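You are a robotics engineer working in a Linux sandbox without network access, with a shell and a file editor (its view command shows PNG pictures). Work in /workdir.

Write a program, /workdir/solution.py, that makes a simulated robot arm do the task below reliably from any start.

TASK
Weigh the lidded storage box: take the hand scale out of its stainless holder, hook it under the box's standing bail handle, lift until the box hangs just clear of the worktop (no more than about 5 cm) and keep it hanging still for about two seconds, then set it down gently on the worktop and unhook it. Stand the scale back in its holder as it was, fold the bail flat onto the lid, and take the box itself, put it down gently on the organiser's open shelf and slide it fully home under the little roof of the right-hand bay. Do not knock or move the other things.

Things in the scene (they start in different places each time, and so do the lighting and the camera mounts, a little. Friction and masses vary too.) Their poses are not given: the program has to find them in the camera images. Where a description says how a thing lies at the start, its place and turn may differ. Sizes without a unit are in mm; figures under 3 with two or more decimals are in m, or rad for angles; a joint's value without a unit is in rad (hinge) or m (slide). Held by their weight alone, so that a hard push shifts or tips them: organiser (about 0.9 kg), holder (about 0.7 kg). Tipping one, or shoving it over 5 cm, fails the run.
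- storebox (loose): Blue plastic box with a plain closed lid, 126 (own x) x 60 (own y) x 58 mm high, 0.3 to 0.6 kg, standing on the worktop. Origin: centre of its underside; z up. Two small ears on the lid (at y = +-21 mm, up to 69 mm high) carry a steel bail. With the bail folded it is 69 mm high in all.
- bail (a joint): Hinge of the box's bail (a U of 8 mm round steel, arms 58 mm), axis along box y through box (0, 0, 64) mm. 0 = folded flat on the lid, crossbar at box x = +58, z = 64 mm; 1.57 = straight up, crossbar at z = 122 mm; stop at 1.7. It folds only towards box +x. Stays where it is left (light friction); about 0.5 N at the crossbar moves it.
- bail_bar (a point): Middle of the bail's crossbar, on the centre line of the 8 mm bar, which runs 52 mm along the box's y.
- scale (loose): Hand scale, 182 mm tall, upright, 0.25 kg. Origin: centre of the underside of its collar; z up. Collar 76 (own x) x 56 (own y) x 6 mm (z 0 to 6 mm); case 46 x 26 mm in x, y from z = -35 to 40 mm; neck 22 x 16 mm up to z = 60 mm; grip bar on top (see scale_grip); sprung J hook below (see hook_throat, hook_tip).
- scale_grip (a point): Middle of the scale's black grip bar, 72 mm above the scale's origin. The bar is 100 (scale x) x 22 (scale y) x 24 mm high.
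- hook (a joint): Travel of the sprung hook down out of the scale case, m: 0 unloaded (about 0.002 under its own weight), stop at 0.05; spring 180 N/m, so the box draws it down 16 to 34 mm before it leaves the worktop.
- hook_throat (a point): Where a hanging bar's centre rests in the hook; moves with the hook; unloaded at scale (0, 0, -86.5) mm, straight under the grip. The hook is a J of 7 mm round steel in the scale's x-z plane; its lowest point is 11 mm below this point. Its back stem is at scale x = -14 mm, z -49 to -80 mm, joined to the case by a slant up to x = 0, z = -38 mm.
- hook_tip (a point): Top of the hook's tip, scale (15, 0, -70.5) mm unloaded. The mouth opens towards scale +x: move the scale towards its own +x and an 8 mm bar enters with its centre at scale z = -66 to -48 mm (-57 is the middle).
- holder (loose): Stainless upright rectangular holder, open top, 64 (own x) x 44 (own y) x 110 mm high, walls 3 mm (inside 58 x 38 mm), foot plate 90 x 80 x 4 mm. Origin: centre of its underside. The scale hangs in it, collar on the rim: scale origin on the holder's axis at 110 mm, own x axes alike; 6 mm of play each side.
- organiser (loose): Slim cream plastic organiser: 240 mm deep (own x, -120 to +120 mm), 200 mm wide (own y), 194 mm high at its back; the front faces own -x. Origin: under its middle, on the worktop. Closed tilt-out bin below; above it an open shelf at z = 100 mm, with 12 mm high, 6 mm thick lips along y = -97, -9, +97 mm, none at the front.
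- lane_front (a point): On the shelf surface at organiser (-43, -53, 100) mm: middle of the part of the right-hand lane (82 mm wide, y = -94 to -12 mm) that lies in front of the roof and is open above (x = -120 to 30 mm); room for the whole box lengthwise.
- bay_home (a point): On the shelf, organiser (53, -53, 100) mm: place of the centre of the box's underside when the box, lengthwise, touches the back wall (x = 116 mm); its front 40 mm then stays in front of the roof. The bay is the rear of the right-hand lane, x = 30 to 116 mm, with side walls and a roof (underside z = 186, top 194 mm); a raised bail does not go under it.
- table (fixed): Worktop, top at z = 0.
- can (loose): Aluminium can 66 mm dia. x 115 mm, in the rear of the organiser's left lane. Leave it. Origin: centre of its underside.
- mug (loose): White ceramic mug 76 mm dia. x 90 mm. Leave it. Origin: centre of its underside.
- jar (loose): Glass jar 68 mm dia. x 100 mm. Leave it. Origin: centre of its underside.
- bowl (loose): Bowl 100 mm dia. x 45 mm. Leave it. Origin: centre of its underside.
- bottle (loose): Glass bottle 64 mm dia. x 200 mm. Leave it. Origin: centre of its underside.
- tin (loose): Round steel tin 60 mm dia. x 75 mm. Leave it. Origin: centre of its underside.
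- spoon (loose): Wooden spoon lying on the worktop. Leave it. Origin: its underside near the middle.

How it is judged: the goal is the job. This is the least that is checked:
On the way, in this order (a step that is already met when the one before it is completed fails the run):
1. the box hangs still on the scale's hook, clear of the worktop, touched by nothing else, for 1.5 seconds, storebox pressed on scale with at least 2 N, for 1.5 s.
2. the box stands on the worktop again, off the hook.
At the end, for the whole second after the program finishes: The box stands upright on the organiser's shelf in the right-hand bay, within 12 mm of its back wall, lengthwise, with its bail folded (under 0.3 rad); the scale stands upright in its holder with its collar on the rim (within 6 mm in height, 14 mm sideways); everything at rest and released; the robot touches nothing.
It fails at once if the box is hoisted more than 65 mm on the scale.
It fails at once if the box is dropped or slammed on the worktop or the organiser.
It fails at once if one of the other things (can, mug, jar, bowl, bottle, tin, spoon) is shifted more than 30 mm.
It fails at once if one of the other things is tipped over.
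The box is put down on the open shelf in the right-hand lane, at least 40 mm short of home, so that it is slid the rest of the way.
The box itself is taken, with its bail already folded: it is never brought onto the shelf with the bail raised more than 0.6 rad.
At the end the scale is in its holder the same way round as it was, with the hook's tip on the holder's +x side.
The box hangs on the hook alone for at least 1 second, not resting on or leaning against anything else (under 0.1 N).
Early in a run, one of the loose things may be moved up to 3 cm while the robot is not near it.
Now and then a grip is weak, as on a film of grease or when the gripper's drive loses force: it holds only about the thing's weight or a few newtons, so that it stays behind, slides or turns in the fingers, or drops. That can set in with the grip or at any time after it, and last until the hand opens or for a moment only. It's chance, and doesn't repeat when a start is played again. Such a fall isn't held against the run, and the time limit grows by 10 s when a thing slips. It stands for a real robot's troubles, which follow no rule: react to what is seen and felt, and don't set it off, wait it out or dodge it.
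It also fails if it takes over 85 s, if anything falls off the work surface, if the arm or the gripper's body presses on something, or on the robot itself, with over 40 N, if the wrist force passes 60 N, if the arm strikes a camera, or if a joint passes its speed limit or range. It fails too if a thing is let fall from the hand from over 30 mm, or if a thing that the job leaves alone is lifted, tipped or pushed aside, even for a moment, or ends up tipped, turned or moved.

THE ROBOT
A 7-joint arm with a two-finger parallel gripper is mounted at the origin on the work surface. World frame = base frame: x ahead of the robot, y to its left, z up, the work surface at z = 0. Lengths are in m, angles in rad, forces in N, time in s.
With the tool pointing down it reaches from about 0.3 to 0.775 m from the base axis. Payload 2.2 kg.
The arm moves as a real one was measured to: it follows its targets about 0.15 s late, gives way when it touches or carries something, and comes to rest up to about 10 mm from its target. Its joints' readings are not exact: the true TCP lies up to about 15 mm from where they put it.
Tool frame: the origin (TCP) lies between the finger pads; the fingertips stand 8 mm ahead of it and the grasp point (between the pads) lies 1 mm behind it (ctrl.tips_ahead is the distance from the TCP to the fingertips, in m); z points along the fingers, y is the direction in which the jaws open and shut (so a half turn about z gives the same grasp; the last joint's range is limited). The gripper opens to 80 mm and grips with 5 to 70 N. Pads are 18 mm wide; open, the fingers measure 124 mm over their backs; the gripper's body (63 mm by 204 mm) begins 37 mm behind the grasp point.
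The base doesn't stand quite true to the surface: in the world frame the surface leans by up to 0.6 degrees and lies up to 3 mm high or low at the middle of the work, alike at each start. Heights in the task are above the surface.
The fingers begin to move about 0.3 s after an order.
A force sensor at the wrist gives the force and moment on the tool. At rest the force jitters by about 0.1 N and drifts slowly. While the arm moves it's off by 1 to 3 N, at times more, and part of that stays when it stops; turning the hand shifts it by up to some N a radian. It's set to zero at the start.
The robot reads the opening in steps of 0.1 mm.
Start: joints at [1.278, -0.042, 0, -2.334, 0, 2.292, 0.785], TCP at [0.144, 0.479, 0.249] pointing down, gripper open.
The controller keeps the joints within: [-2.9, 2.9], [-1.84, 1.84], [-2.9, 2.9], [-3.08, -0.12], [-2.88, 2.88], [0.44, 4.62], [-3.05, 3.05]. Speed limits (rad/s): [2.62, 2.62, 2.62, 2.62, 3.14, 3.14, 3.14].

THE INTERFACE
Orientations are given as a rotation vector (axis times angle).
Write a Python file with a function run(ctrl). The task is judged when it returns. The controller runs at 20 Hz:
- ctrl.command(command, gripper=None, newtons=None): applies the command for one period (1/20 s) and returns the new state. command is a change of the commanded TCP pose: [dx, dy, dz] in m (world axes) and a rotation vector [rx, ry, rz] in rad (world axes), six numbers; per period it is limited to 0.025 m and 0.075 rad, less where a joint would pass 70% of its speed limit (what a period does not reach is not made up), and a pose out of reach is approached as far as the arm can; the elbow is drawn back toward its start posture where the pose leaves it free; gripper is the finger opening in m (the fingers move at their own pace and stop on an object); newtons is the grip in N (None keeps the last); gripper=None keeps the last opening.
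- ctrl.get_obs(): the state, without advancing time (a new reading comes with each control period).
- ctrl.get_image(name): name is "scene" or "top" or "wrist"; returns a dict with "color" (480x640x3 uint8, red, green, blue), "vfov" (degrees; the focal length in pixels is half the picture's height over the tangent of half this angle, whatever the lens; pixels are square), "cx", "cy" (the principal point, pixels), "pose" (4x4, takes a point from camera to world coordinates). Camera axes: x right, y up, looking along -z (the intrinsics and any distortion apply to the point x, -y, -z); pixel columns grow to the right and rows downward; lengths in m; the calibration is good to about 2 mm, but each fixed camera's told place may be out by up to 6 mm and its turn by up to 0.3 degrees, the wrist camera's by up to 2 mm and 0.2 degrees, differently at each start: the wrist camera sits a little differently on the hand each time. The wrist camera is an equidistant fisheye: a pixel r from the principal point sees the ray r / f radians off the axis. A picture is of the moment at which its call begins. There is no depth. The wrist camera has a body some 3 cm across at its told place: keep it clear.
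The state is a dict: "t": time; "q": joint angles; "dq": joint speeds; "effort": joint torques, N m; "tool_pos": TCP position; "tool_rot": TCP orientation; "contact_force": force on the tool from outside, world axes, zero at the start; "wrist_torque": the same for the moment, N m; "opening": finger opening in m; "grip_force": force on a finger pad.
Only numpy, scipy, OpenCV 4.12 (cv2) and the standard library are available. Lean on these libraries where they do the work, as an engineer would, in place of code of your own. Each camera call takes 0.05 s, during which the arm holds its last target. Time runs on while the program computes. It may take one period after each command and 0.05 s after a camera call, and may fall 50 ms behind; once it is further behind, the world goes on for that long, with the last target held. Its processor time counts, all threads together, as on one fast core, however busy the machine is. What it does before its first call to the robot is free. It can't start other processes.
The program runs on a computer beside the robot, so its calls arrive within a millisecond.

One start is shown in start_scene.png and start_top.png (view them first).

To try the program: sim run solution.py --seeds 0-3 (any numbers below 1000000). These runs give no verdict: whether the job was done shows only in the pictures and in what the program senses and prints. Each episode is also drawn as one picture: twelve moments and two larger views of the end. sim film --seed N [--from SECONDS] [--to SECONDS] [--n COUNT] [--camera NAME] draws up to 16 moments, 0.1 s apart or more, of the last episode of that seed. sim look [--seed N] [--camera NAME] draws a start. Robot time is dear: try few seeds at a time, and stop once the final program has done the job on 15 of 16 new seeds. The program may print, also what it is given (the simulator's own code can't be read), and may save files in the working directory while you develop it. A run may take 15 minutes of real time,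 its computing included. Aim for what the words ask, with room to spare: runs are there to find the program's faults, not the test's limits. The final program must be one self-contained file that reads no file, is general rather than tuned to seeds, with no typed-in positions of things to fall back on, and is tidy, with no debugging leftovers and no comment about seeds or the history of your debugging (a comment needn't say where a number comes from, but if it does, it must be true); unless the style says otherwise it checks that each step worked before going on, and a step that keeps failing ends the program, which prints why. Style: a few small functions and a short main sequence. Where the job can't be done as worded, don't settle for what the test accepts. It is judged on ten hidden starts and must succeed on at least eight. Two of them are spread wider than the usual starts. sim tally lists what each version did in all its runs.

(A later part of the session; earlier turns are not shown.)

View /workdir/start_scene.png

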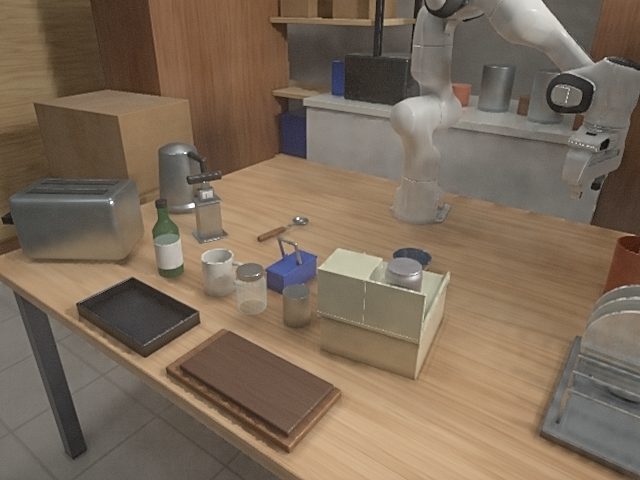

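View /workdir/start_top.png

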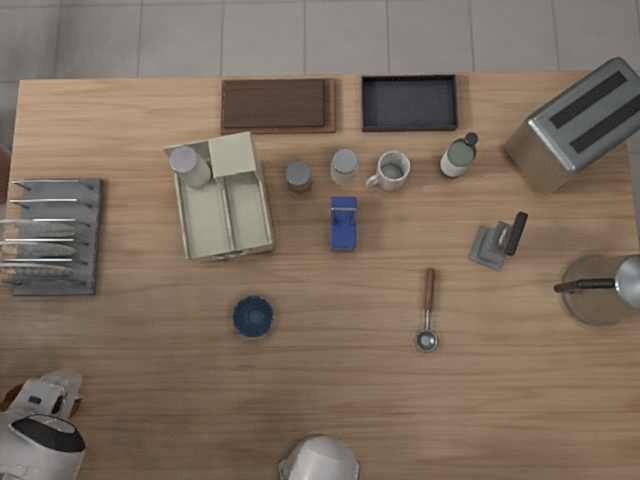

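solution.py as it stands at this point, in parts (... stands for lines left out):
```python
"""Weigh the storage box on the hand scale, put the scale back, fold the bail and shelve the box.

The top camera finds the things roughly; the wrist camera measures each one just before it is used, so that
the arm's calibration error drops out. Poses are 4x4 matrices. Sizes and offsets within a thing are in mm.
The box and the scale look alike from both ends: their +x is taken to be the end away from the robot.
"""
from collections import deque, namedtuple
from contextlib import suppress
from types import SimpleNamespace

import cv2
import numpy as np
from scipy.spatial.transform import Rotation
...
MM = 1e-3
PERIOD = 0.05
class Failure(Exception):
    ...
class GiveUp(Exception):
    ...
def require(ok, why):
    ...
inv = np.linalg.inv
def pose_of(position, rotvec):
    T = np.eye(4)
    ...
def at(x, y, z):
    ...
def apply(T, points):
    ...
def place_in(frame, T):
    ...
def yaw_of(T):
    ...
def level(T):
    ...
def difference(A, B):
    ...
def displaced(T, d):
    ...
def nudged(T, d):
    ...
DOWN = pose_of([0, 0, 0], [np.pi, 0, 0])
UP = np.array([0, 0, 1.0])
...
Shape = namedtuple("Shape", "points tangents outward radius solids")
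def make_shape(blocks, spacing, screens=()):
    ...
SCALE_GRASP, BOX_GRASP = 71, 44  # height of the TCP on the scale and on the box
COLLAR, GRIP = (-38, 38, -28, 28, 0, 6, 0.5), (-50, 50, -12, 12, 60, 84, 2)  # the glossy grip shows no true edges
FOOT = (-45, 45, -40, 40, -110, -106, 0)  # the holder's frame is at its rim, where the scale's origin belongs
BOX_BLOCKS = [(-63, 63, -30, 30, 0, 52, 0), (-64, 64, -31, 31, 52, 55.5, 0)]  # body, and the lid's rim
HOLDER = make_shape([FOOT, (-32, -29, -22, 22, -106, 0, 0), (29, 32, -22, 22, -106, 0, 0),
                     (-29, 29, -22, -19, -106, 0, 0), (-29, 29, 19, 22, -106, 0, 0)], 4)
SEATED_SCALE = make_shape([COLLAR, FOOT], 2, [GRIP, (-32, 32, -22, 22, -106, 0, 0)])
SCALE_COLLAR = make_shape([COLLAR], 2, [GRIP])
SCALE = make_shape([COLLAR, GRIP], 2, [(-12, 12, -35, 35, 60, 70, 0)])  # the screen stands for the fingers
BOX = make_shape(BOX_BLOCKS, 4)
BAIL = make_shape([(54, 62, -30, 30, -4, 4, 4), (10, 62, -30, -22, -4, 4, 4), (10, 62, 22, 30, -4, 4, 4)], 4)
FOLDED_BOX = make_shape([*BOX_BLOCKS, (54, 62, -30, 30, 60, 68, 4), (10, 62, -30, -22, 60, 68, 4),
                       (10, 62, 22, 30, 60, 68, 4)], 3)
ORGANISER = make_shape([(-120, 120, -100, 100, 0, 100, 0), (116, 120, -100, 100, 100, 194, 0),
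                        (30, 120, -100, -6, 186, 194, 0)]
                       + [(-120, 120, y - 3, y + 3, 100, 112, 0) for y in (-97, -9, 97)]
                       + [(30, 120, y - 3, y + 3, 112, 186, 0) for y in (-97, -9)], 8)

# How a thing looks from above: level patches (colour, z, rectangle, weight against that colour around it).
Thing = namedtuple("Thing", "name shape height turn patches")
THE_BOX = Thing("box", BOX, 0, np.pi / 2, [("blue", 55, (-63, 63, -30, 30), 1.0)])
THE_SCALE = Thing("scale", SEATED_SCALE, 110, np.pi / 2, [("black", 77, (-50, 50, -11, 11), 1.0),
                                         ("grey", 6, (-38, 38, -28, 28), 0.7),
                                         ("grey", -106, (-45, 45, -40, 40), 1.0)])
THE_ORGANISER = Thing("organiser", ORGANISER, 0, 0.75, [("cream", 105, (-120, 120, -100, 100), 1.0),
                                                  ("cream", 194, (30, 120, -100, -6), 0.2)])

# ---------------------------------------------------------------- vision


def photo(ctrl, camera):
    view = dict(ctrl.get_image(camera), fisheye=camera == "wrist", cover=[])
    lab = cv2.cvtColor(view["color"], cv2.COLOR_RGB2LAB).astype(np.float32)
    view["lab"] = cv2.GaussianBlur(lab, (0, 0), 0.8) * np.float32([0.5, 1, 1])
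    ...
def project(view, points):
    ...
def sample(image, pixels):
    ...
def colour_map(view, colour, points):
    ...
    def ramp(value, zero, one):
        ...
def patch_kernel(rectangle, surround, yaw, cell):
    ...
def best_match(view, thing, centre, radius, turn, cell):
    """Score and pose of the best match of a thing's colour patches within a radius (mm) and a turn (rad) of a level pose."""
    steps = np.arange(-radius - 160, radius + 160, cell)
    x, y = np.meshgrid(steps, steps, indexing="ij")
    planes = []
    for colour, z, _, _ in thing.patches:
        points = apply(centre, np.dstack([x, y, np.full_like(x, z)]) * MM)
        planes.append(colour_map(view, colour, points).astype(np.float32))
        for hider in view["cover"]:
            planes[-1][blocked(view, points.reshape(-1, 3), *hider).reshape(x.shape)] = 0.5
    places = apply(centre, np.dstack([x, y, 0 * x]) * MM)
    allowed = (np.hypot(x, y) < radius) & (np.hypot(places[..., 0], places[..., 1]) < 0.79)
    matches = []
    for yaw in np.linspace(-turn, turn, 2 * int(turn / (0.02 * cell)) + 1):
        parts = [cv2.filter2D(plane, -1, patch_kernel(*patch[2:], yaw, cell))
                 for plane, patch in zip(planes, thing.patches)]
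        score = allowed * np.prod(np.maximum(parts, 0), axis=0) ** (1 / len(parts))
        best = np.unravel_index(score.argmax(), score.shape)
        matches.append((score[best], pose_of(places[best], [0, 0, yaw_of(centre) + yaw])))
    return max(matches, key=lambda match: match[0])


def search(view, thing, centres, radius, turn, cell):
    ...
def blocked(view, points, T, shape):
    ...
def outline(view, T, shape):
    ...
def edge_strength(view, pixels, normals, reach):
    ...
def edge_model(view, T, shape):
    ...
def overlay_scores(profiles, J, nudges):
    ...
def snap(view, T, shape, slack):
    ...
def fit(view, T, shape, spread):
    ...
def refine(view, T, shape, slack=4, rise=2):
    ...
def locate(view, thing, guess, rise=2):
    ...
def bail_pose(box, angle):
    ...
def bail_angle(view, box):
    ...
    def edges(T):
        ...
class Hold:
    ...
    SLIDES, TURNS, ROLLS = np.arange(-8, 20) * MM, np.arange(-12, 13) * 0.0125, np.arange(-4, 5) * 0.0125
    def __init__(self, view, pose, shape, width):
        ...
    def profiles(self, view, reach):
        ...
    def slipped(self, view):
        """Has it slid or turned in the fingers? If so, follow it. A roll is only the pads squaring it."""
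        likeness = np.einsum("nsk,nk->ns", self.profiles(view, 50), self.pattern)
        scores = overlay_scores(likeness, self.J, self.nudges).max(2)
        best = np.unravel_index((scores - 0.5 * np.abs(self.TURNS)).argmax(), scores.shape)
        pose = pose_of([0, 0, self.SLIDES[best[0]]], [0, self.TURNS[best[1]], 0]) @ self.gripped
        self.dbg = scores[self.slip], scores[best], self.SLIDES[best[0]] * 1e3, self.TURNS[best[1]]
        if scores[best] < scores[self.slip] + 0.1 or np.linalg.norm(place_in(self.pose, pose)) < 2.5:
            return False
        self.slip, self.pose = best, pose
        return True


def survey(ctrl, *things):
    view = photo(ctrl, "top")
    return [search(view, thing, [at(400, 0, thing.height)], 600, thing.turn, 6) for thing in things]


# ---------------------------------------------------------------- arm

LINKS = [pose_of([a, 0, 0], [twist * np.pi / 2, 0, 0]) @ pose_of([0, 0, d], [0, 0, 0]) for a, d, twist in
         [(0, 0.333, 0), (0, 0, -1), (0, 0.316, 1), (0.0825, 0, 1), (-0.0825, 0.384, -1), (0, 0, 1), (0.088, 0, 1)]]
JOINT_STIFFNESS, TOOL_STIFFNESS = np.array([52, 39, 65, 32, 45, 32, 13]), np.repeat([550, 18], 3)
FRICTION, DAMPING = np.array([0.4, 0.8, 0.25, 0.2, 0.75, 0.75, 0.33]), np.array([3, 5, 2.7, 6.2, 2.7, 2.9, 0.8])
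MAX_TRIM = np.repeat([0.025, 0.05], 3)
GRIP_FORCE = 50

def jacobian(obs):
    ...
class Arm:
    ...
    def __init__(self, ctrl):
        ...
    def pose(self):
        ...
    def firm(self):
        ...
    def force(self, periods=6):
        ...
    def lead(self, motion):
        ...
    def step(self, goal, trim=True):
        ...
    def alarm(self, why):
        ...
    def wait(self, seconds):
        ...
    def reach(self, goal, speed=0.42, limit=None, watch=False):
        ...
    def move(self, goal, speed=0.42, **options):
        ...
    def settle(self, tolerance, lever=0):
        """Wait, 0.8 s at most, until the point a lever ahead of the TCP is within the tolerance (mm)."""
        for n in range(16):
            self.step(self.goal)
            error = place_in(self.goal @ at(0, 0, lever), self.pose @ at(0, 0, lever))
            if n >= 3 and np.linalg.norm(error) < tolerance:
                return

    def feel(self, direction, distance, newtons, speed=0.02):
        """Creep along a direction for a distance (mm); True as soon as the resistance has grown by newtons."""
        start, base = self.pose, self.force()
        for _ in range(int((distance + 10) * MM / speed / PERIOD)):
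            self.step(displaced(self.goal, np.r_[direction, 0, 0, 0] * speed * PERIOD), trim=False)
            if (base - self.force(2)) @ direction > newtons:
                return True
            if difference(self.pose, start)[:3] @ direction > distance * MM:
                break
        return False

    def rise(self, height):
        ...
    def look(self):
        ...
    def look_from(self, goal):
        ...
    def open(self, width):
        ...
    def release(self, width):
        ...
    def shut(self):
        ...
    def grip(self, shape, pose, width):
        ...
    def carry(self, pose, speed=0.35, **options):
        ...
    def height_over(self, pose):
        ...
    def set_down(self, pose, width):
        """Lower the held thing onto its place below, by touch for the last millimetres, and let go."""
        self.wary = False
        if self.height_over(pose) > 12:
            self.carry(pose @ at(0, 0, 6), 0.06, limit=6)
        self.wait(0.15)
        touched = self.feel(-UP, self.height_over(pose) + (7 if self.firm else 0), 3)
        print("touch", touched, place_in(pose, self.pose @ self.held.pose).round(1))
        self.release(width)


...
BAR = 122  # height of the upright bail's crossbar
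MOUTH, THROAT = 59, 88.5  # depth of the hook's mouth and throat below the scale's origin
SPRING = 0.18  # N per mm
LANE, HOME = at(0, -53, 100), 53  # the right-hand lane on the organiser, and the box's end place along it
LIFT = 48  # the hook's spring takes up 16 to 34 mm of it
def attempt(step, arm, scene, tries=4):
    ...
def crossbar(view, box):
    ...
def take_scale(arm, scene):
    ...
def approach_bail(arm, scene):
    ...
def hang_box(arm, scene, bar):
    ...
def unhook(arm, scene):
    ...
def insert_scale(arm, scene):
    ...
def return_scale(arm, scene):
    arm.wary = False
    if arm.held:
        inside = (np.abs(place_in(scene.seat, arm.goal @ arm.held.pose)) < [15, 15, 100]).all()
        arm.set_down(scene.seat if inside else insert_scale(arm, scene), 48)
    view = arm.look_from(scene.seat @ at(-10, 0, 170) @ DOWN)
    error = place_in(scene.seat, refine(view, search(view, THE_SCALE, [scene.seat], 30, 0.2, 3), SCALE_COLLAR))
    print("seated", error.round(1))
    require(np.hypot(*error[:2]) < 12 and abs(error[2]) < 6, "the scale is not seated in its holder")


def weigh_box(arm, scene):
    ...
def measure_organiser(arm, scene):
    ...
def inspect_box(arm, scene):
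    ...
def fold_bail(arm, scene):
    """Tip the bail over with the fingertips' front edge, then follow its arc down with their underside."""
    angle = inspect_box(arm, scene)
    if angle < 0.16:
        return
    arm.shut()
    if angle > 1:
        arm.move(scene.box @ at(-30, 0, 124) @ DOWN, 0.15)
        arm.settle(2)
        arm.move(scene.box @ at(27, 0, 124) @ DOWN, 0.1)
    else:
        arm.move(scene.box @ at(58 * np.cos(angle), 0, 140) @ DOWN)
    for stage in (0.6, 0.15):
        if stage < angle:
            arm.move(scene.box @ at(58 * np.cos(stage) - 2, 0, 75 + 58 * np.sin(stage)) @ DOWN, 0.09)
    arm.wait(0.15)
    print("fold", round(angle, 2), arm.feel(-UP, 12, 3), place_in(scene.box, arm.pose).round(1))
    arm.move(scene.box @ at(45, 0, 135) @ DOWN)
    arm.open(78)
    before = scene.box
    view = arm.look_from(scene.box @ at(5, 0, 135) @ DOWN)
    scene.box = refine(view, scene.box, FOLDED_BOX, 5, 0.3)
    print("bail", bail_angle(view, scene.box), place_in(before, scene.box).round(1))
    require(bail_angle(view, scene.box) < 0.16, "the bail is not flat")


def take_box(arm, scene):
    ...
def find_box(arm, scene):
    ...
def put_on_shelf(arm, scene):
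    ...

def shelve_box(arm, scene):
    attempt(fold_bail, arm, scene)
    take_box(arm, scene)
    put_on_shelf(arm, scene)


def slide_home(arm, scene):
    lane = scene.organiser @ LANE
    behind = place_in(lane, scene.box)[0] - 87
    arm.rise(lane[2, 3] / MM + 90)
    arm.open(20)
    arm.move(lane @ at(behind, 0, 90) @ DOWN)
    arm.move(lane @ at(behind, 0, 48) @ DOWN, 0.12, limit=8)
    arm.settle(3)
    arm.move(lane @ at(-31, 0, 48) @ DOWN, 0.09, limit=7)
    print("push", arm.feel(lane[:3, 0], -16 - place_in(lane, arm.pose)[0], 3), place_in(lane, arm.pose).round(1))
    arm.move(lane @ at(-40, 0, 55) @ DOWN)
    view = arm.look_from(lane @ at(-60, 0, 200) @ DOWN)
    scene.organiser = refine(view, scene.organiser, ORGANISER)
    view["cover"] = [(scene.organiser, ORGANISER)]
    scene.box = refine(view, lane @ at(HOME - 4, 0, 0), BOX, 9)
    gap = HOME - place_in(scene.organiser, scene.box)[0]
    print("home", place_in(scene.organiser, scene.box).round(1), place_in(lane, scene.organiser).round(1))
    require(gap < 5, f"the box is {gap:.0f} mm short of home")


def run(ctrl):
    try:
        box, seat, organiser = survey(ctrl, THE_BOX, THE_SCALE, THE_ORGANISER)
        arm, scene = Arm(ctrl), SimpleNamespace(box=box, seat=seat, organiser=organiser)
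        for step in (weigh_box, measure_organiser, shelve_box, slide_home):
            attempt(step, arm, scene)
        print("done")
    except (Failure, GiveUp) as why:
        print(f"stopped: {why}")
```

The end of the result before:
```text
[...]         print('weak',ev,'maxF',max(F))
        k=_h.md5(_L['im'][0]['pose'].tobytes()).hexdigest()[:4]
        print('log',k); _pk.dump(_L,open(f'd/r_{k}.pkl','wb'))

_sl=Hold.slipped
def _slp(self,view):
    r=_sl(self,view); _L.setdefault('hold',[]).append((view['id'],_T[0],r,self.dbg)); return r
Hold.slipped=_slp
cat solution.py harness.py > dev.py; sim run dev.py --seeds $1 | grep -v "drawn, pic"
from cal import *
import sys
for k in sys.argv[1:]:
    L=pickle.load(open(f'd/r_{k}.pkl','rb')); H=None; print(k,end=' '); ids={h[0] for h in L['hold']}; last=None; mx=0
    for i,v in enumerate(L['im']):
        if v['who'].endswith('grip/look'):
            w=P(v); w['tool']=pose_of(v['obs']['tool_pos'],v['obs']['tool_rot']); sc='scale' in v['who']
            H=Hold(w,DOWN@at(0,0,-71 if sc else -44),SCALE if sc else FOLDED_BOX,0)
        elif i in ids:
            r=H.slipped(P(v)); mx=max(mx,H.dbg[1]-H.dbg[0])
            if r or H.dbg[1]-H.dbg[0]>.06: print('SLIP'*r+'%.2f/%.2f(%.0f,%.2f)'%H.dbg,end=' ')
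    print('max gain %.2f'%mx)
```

```bash
cd /workdir && cp solution.py pre_clean.py && python3 - <<'E'
s=open('solution.py').read()
def r(a,b):
    global s
    assert s.count(a)==1,a
    s=s.replace(a,b)
r('''The box and the scale look alike from both ends: their +x is taken to be the end away from the robot.
''','''The box and the scale look alike from both ends: their +x is taken to be the end away from the robot.
The organiser's front is taken to face the robot's side of the worktop.
''')
r('''FOLDED_BOX = make_shape([*BOX_BLOCKS, (54, 62, -30, 30, 60, 68, 4), (10, 62, -30, -22, 60, 68, 4),
                       (10, 62, 22, 30, 60, 68, 4)], 3)''','''FOLDED_BOX = make_shape([*BOX_BLOCKS, (54, 62, -30, 30, 60, 68, 4), (10, 62, -30, -22, 60, 68, 4),
                         (10, 62, 22, 30, 60, 68, 4)], 3)''')
a=s.index('# How a thing looks from above'); b=s.index('# ---------------------------------------------------------------- vision')
s=s[:a]+'''# A thing to look for: the height of its frame, how far it may be turned (rad), and how it looks from above,
# as level patches (colour, z, rectangle, weight against that colour around it).
Thing = namedtuple("Thing", "name shape height turn patches")
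THE_BOX = Thing("box", BOX, 0, np.pi / 2, [("blue", 55, (-63, 63, -30, 30), 1.0)])
THE_SCALE = Thing("scale", SEATED_SCALE, 110, np.pi / 2,
                  [("black", 77, (-50, 50, -11, 11), 1.0), ("grey", 6, (-38, 38, -28, 28), 0.7),
                   ("grey", -106, (-45, 45, -40, 40), 1.0)])
THE_ORGANISER = Thing("organiser", ORGANISER, 0, 0.75,
                      [("cream", 105, (-120, 120, -100, 100), 1.0), ("cream", 194, (30, 120, -100, -6), 0.2)])

'''+s[b:]
r('''"""Score and pose of the best match of a thing's colour patches within a radius (mm) and a turn (rad) of a level pose."""''','''"""Score and pose of the best match of a thing's patches within a radius (mm) and a turn (rad) of a pose."""''')
r('''        self.dbg = scores[self.slip], scores[best], self.SLIDES[best[0]] * 1e3, self.TURNS[best[1]]
''','')
r('pose)) < 2.5:\n            return False','pose)) < 4.5:\n            return False')
r('''LINKS = [pose_of''','''# The arm's geometry, and a rough model of its springiness and drag, used only for the feed-forward.
LINKS = [pose_of''')
r('''        touched = self.feel(-UP, self.height_over(pose) + (7 if self.firm else 0), 3)
        print("touch", touched, place_in(pose, self.pose @ self.held.pose).round(1))
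''','''        self.feel(-UP, self.height_over(pose) + (7 if self.firm else 0), 3)
''')
r('''    print("seated", error.round(1))
''','')
r('''    print("fold", round(angle, 2), arm.feel(-UP, 12, 3), place_in(scene.box, arm.pose).round(1))
''','''    arm.feel(-UP, 12, 3)
''')
r('''    before = scene.box
''','')
r('''    print("bail", bail_angle(view, scene.box), place_in(before, scene.box).round(1))
''','')
r('''    print("push", arm.feel(lane[:3, 0], -16 - place_in(lane, arm.pose)[0], 3), place_in(lane, arm.pose).round(1))
''','''    arm.feel(lane[:3, 0], -16 - place_in(lane, arm.pose)[0], 3)
''')
r('''    print("home", place_in(scene.organiser, scene.box).round(1), place_in(lane, scene.organiser).round(1))
    require(gap < 5, f"the box is {gap:.0f} mm short of home")
''','''    require(gap < 5, f"the box is {gap:.0f} mm short of home")
    print(f"the box is home, {max(gap, 0):.0f} mm from the back wall")
''')
r('''    def feel(self, direction, distance, newtons, speed=0.02):
        """Creep along a direction for a distance (mm); True as soon as the resistance has grown by newtons."""''','''    def feel(self, direction, distance, newtons, speed=0.02):
        """Creep along a direction until the resistance has grown by newtons, for a distance (mm) at most."""''')
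r('''            if (base - self.force(2)) @ direction > newtons:
                return True
            if difference(self.pose, start)[:3] @ direction > distance * MM:
                break
        return False
''','''            touching = (base - self.force(2)) @ direction > newtons
            if touching or difference(self.pose, start)[:3] @ direction > distance * MM:
                return
''')
r('''def slide_home(arm, scene):
''','''def slide_home(arm, scene):
    """Push the box's front with the fingertips until it meets the back wall."""
''')
r('''        print("done")''','''        print(f"done after {arm.obs['t']:.0f} s")''')
open('solution.py','w').write(s)
E
python3 -m pyflakes solution.py; awk 'length>120' solution.py; grep -n "print\|dbg\|seed" solution.py; sim run solution.py --seeds 100-103
```

```text
557:            print(f"{step.__name__}: {why}")
609:    print(f"the box weighs {weight / 9.81:.2f} kg, hanging {height:.0f} mm above the worktop")
782:    print(f"the box is home, {max(gap, 0):.0f} mm from the back wall")
791:        print(f"done after {arm.obs['t']:.0f} s")
793:        print(f"stopped: {why}")
seed 100: ran (6.52 s, 0.53 s of it while the program computed)
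  peaks (forces smoothed over 0.04 s; joint_speed as a share of its limit): {'wrist_N': 1.14, 'joint_speed': 0.26}
  printed:
    return_scale: the scale is not to be seen
    return_scale: the scale is not to be seen
    return_scale: the scale is not to be seen
    return_scale: the scale is not to be seen
    stopped: return_scale failed 4 times
seed 101: ran (54.75 s, 1.05 s of it while the program computed)
  peaks (forces smoothed over 0.04 s; joint_speed as a share of its limit): {'wrist_N': 10.21, 'joint_speed': 0.38}
  printed:
    the box weighs 0.36 kg, hanging 36 mm above the worktop
    the box is home, 1 mm from the back wall
    done after 53 s
seed 102: ran (62.98 s, 1.18 s of it while the program computed)
  peaks (forces smoothed over 0.04 s; joint_speed as a share of its limit): {'wrist_N': 8.36, 'joint_speed': 0.35}
  printed:
    weigh_box: the grip has gone weak
    the box weighs 0.40 kg, hanging 32 mm above the worktop
    the box is home, 1 mm from the back wall
    done after 62 s
seed 103: ran (62.63 s, 1.38 s of it while the program computed)
  peaks (forces smoothed over 0.04 s; joint_speed as a share of its limit): {'wrist_N': 10.42, 'joint_speed': 0.52}
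  printed:
    the box weighs 0.58 kg, hanging 17 mm above the worktop
    slide_home: something is in the way
    slide_home: something is in the way
    the box is home, 1 mm from the back wall
    done after 61 s
seed 100 drawn, picture: /workdir/pics/film_60_100.png
seed 101 drawn, picture: /workdir/pics/film_60_101.png
seed 102 drawn, picture: /workdir/pics/film_60_102.png
seed 103 drawn, picture: /workdir/pics/film_60_103.png
4 run
```

View /workdir/pics/film_60_100.png

View /workdir/pics/film_60_103.png

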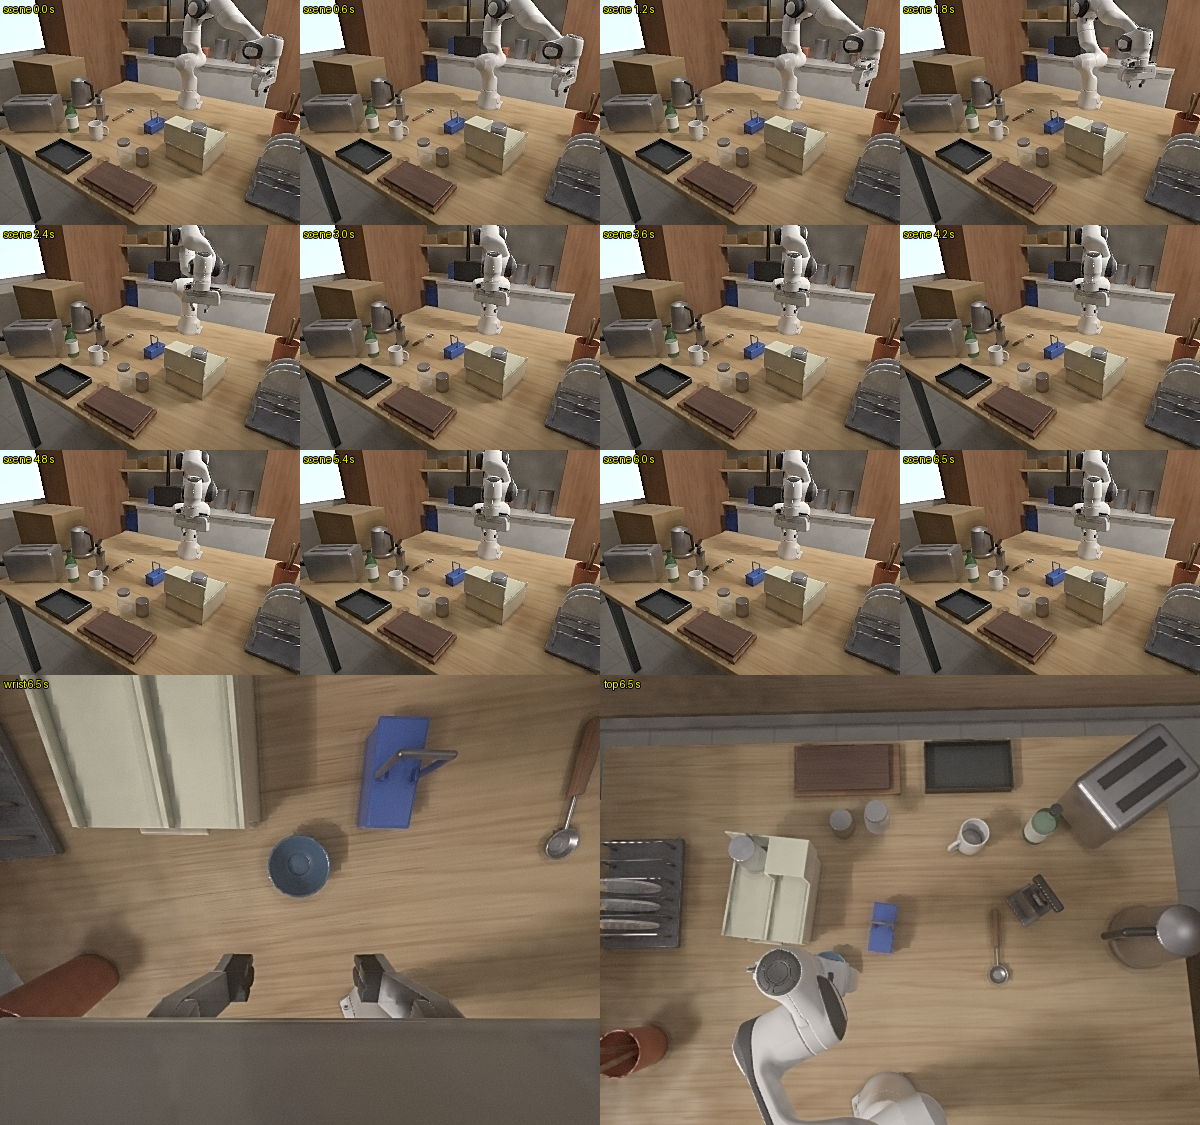

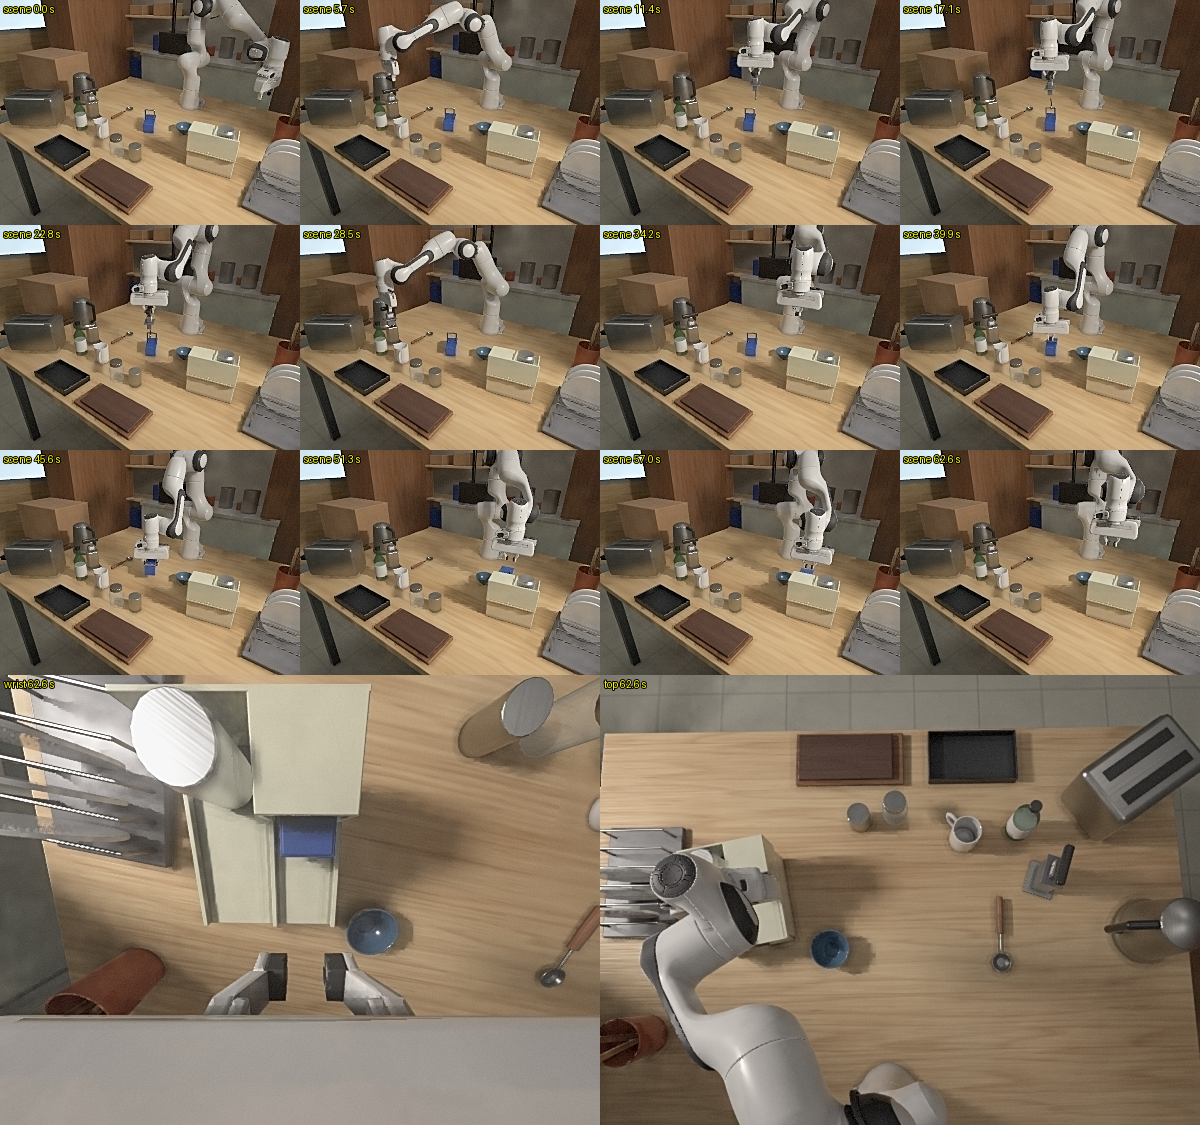

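```bash
cd /workdir && ls; ls d | head -100; cat cal.py; cat t5.py; cat t8.py
```

```text
cal.py
d
dev.py
dev2.py
go.sh
harness.py
idn.py
idn2.py
idn3.py
inj.py
lg.py
m.png
m0.png
m1.png
mt.py
p0.py
p1.py
p1b.py
pics
pre_clean.py
rv.py
solution.py
start_scene.png
start_top.png
sw.py
t1.py
t2.py
t3.py
t4.py
t5.py
t6.py
t7.py
t8.py
t9.py
th.py
v0.py
v1.py
vis.py
w.png
p0.430.pkl
p0.575.pkl
r_0c3f.pkl
r_1bad.pkl
r_254a.pkl
r_37b7.pkl
r_4c7f.pkl
r_6024.pkl
r_6745.pkl
r_703d.pkl
r_71ca.pkl
r_7dad.pkl
r_9272.pkl
r_9e0d.pkl
r_a932.pkl
r_a9b6.pkl
r_afc6.pkl
r_cfcb.pkl
r_d976.pkl
r_e356.pkl
r_eb99.pkl
r_fef5.pkl
s0.pkl
s1.pkl
s10.pkl
s11.pkl
s12.pkl
s13.pkl
s14.pkl
s15.pkl
s16.pkl
s17.pkl
s18.pkl
s19.pkl
s2.pkl
s20.pkl
s21.pkl
s22.pkl
s23.pkl
s3.pkl
s4.pkl
s5.pkl
s6.pkl
s7.pkl
s8.pkl
s9.pkl
from solution import *
import pickle
np.set_printoptions(precision=1,suppress=True,linewidth=200)
def desc(T): return f"{T[:3,3]*1000} {np.degrees(Rotation.from_matrix(T[:3,:3]).as_euler('ZYX'))}"
class C:
    def __init__(s,v): s.v=v
    def get_image(s,n): return s.v
def P(v): return dict(photo(C(v),'wrist'),cover=[])
def ov(w,T,shape,z=3,crop=(220,120,220,300)):
    im=cv2.resize(w['color'][:,:,::-1],None,fx=z,fy=z,interpolation=cv2.INTER_CUBIC)
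    for p in outline(w,T,shape)[1]: cv2.circle(im,tuple((((p+.5)*z-.5)*16).astype(int)),20,(0,255,0),-1,cv2.LINE_AA,4)
    x,y,a,b=(np.array(crop)*z).astype(int)
    return im[y:y+b,x:x+a]
if __name__=='__main__':
  BODY=(-32,32,-22,22,-106,0,0); sp=np.array([.02,.02,.02,.001,.001,.1])
  parts=dict(collar=make_shape([COLLAR],1.5,[(-50,50,-12,12,60,84,3)]),collar0=make_shape([COLLAR[:6]+(0.01,)],1.5,[(-50,50,-12,12,60,84,3)]),foot=make_shape([FOOT],1.5,[GRIP,COLLAR,BODY]),bar=make_shape([GRIP],1.5))
  for f in ('p0.575','p0.430'):
    D=pickle.load(open(f'd/{f}.pkl','rb')); V=[P(v) for v in D['im'] if v['tag'] in('scale','scale2','scale3')]
    T=locate(V[0],THE_SCALE,D['S']@at(0,0,110))
    for n,s in parts.items():
        for w in V:
            T1=snap(w,T,SEATED_SCALE,[.002,.002,.002,0,0,0])
            T1,q=fit(w,T1,s,sp);T1,q=fit(w,T1,s,sp); print(f,n,round(w['pose'][2,3]*1e3),desc(T1),round(q,2))
    V=[P(v) for v in D['im'] if v['tag'] in('overbox','box','overbox2','box2') and v['name']=='wrist']
    for w in V: print('box',round(w['pose'][2,3]*1e3),desc(locate(w,THE_BOX,D['B'])))
  L=pickle.load(open('d/r_4c7f.pkl','rb')); B=[f for f in L['fits'] if f['id']==25][0]['T']; out=[]
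  for i in (26,27,28,29):
    w=P(L['im'][i]); T=refine(w,level(B),HELD_BOX,slack=3); print(i,desc(T),fit(w,T,HELD_BOX,STANDING)[1]); 
    if i!=28: out.append(ov(w,T,HELD_BOX,2,(110,40,420,400)))
  cv2.imwrite('m.png',np.hstack(out))
from cal import *
import glob
out=[]
def draw(im,v,T,rect,z,col):
    x0,x1,y0,y1=rect
    Pp=apply(T,np.array([[x0,y0,z],[x1,y0,z],[x1,y1,z],[x0,y1,z]])*MM)
    cv2.polylines(im,[(project(v,Pp)*16).astype(np.int32)],True,col,1,cv2.LINE_AA,4)
cm=[]
for i in range(24):
    v=photo(C(pickle.load(open(f'd/s{i}.pkl','rb'))['top']),'top'); im=v['color'][:,:,::-1].copy(); s=''
    for th in (THE_BOX,THE_SCALE,THE_ORGANISER):
        sc,T=best_match(v,th,at(400,0,th.height),600,th.turn,6); s+=f' | {sc:.2f} {T[0,3]:.3f} {T[1,3]:.3f} {np.degrees(yaw_of(T)):4.0f}'
        # runner-up elsewhere
        if th is THE_SCALE:
            alt=[best_match(v,th,at(x,y,110),120,th.turn,8) for x,y in((750,-150),(750,100),(400,-600),(450,600),(650,-480))]
            s+=' alt %.2f'%max([a[0] for a in alt if np.linalg.norm(a[1][:2,3]-T[:2,3])>.06])
        for _,z,r,_ in th.patches: draw(im,v,T,r,z,(0,0,255))
    print(i,s); out.append(im[100:360,60:560])
cv2.imwrite('m.png',np.vstack([np.hstack(out[i:i+4]) for i in range(0,24,4)]))
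for f in glob.glob('d/r_*.pkl'):
    L=pickle.load(open(f,'rb')); r=[]
    for x in L['fits']:
        if x['shape'] in('BOX','FOLDED_BOX') and any(k in x['who'] for k in('approach','unhook','fold')):
            w=P(L['im'][x['id']]); w['cover']=[(c[0],SCALE) for c in x['cover']]
            try:
                T=level(x['T'])
                if 'locate' in x['who'] and 'fold' not in x['who']: T=locate(w,THE_BOX,T@at(20,10,0),2)
                a=bail_angle(w,T)
            except Failure: a=-1
            r.append('%.2f(%.0f)'%(a,place_in(x['T'],T)[0]))
    print(f,*r)
from cal import *
import solution as S, glob, collections
rng=np.random.default_rng(0); R=collections.defaultdict(list); sc=[]
_b=best_match
def bm(*a):
    r=_b(*a); sc.append(r[0]); return r
S.best_match=bm
for f in glob.glob('d/r_*.pkl'):
    L=pickle.load(open(f,'rb'))
    for x in L['fits']:
        k=[k for k in('take_scale/locate','approach_bail/locate','measure_organiser/locate','inspect_box/locate','return_scale/refine') if k in x['who']]
        if not k or x['q']<.3 or x['shape']=='HOLDER' or ('9e0d' in f and x['t']>50): continue
        k=k[0]; w=P(L['im'][x['id']]); w['cover']=[(c[0],SCALE) for c in x['cover']]; T=level(x['T']); res=[]
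        th=THE_SCALE if 'scale' in k else THE_ORGANISER if 'org' in k else THE_BOX
        for i in range(4):
            try:
                if 'return' in k: r=refine(w,search(w,th,[T@at(*rng.uniform(-5,5,2),0)],30,.2,3),SCALE_COLLAR)
                else: r=locate(w,th,nudged(T,np.r_[rng.uniform(-.035,.035,2),rng.uniform(-.012,.012)*('inspect' not in k),0,0,rng.uniform(-.15,.15)]),2 if 'inspect' in k else 12)
                res.append(np.r_[place_in(T,r),np.degrees(yaw_of(r)-yaw_of(T)),sc[-1]])
            except Failure as e: print(f,k,e)
        R[k]+=res
        if np.abs(np.array(res)[:,:3]).max()>4: print(f,k,x['id'],np.array(res)[:,:3].tolist().__repr__()[:0],*np.array(res)[:,:3])
for k,r in R.items(): r=np.array(r); print(k,len(r),'max err',np.abs(r[:,:4]).max(0),'min score %.2f'%r[:,4].min())
```

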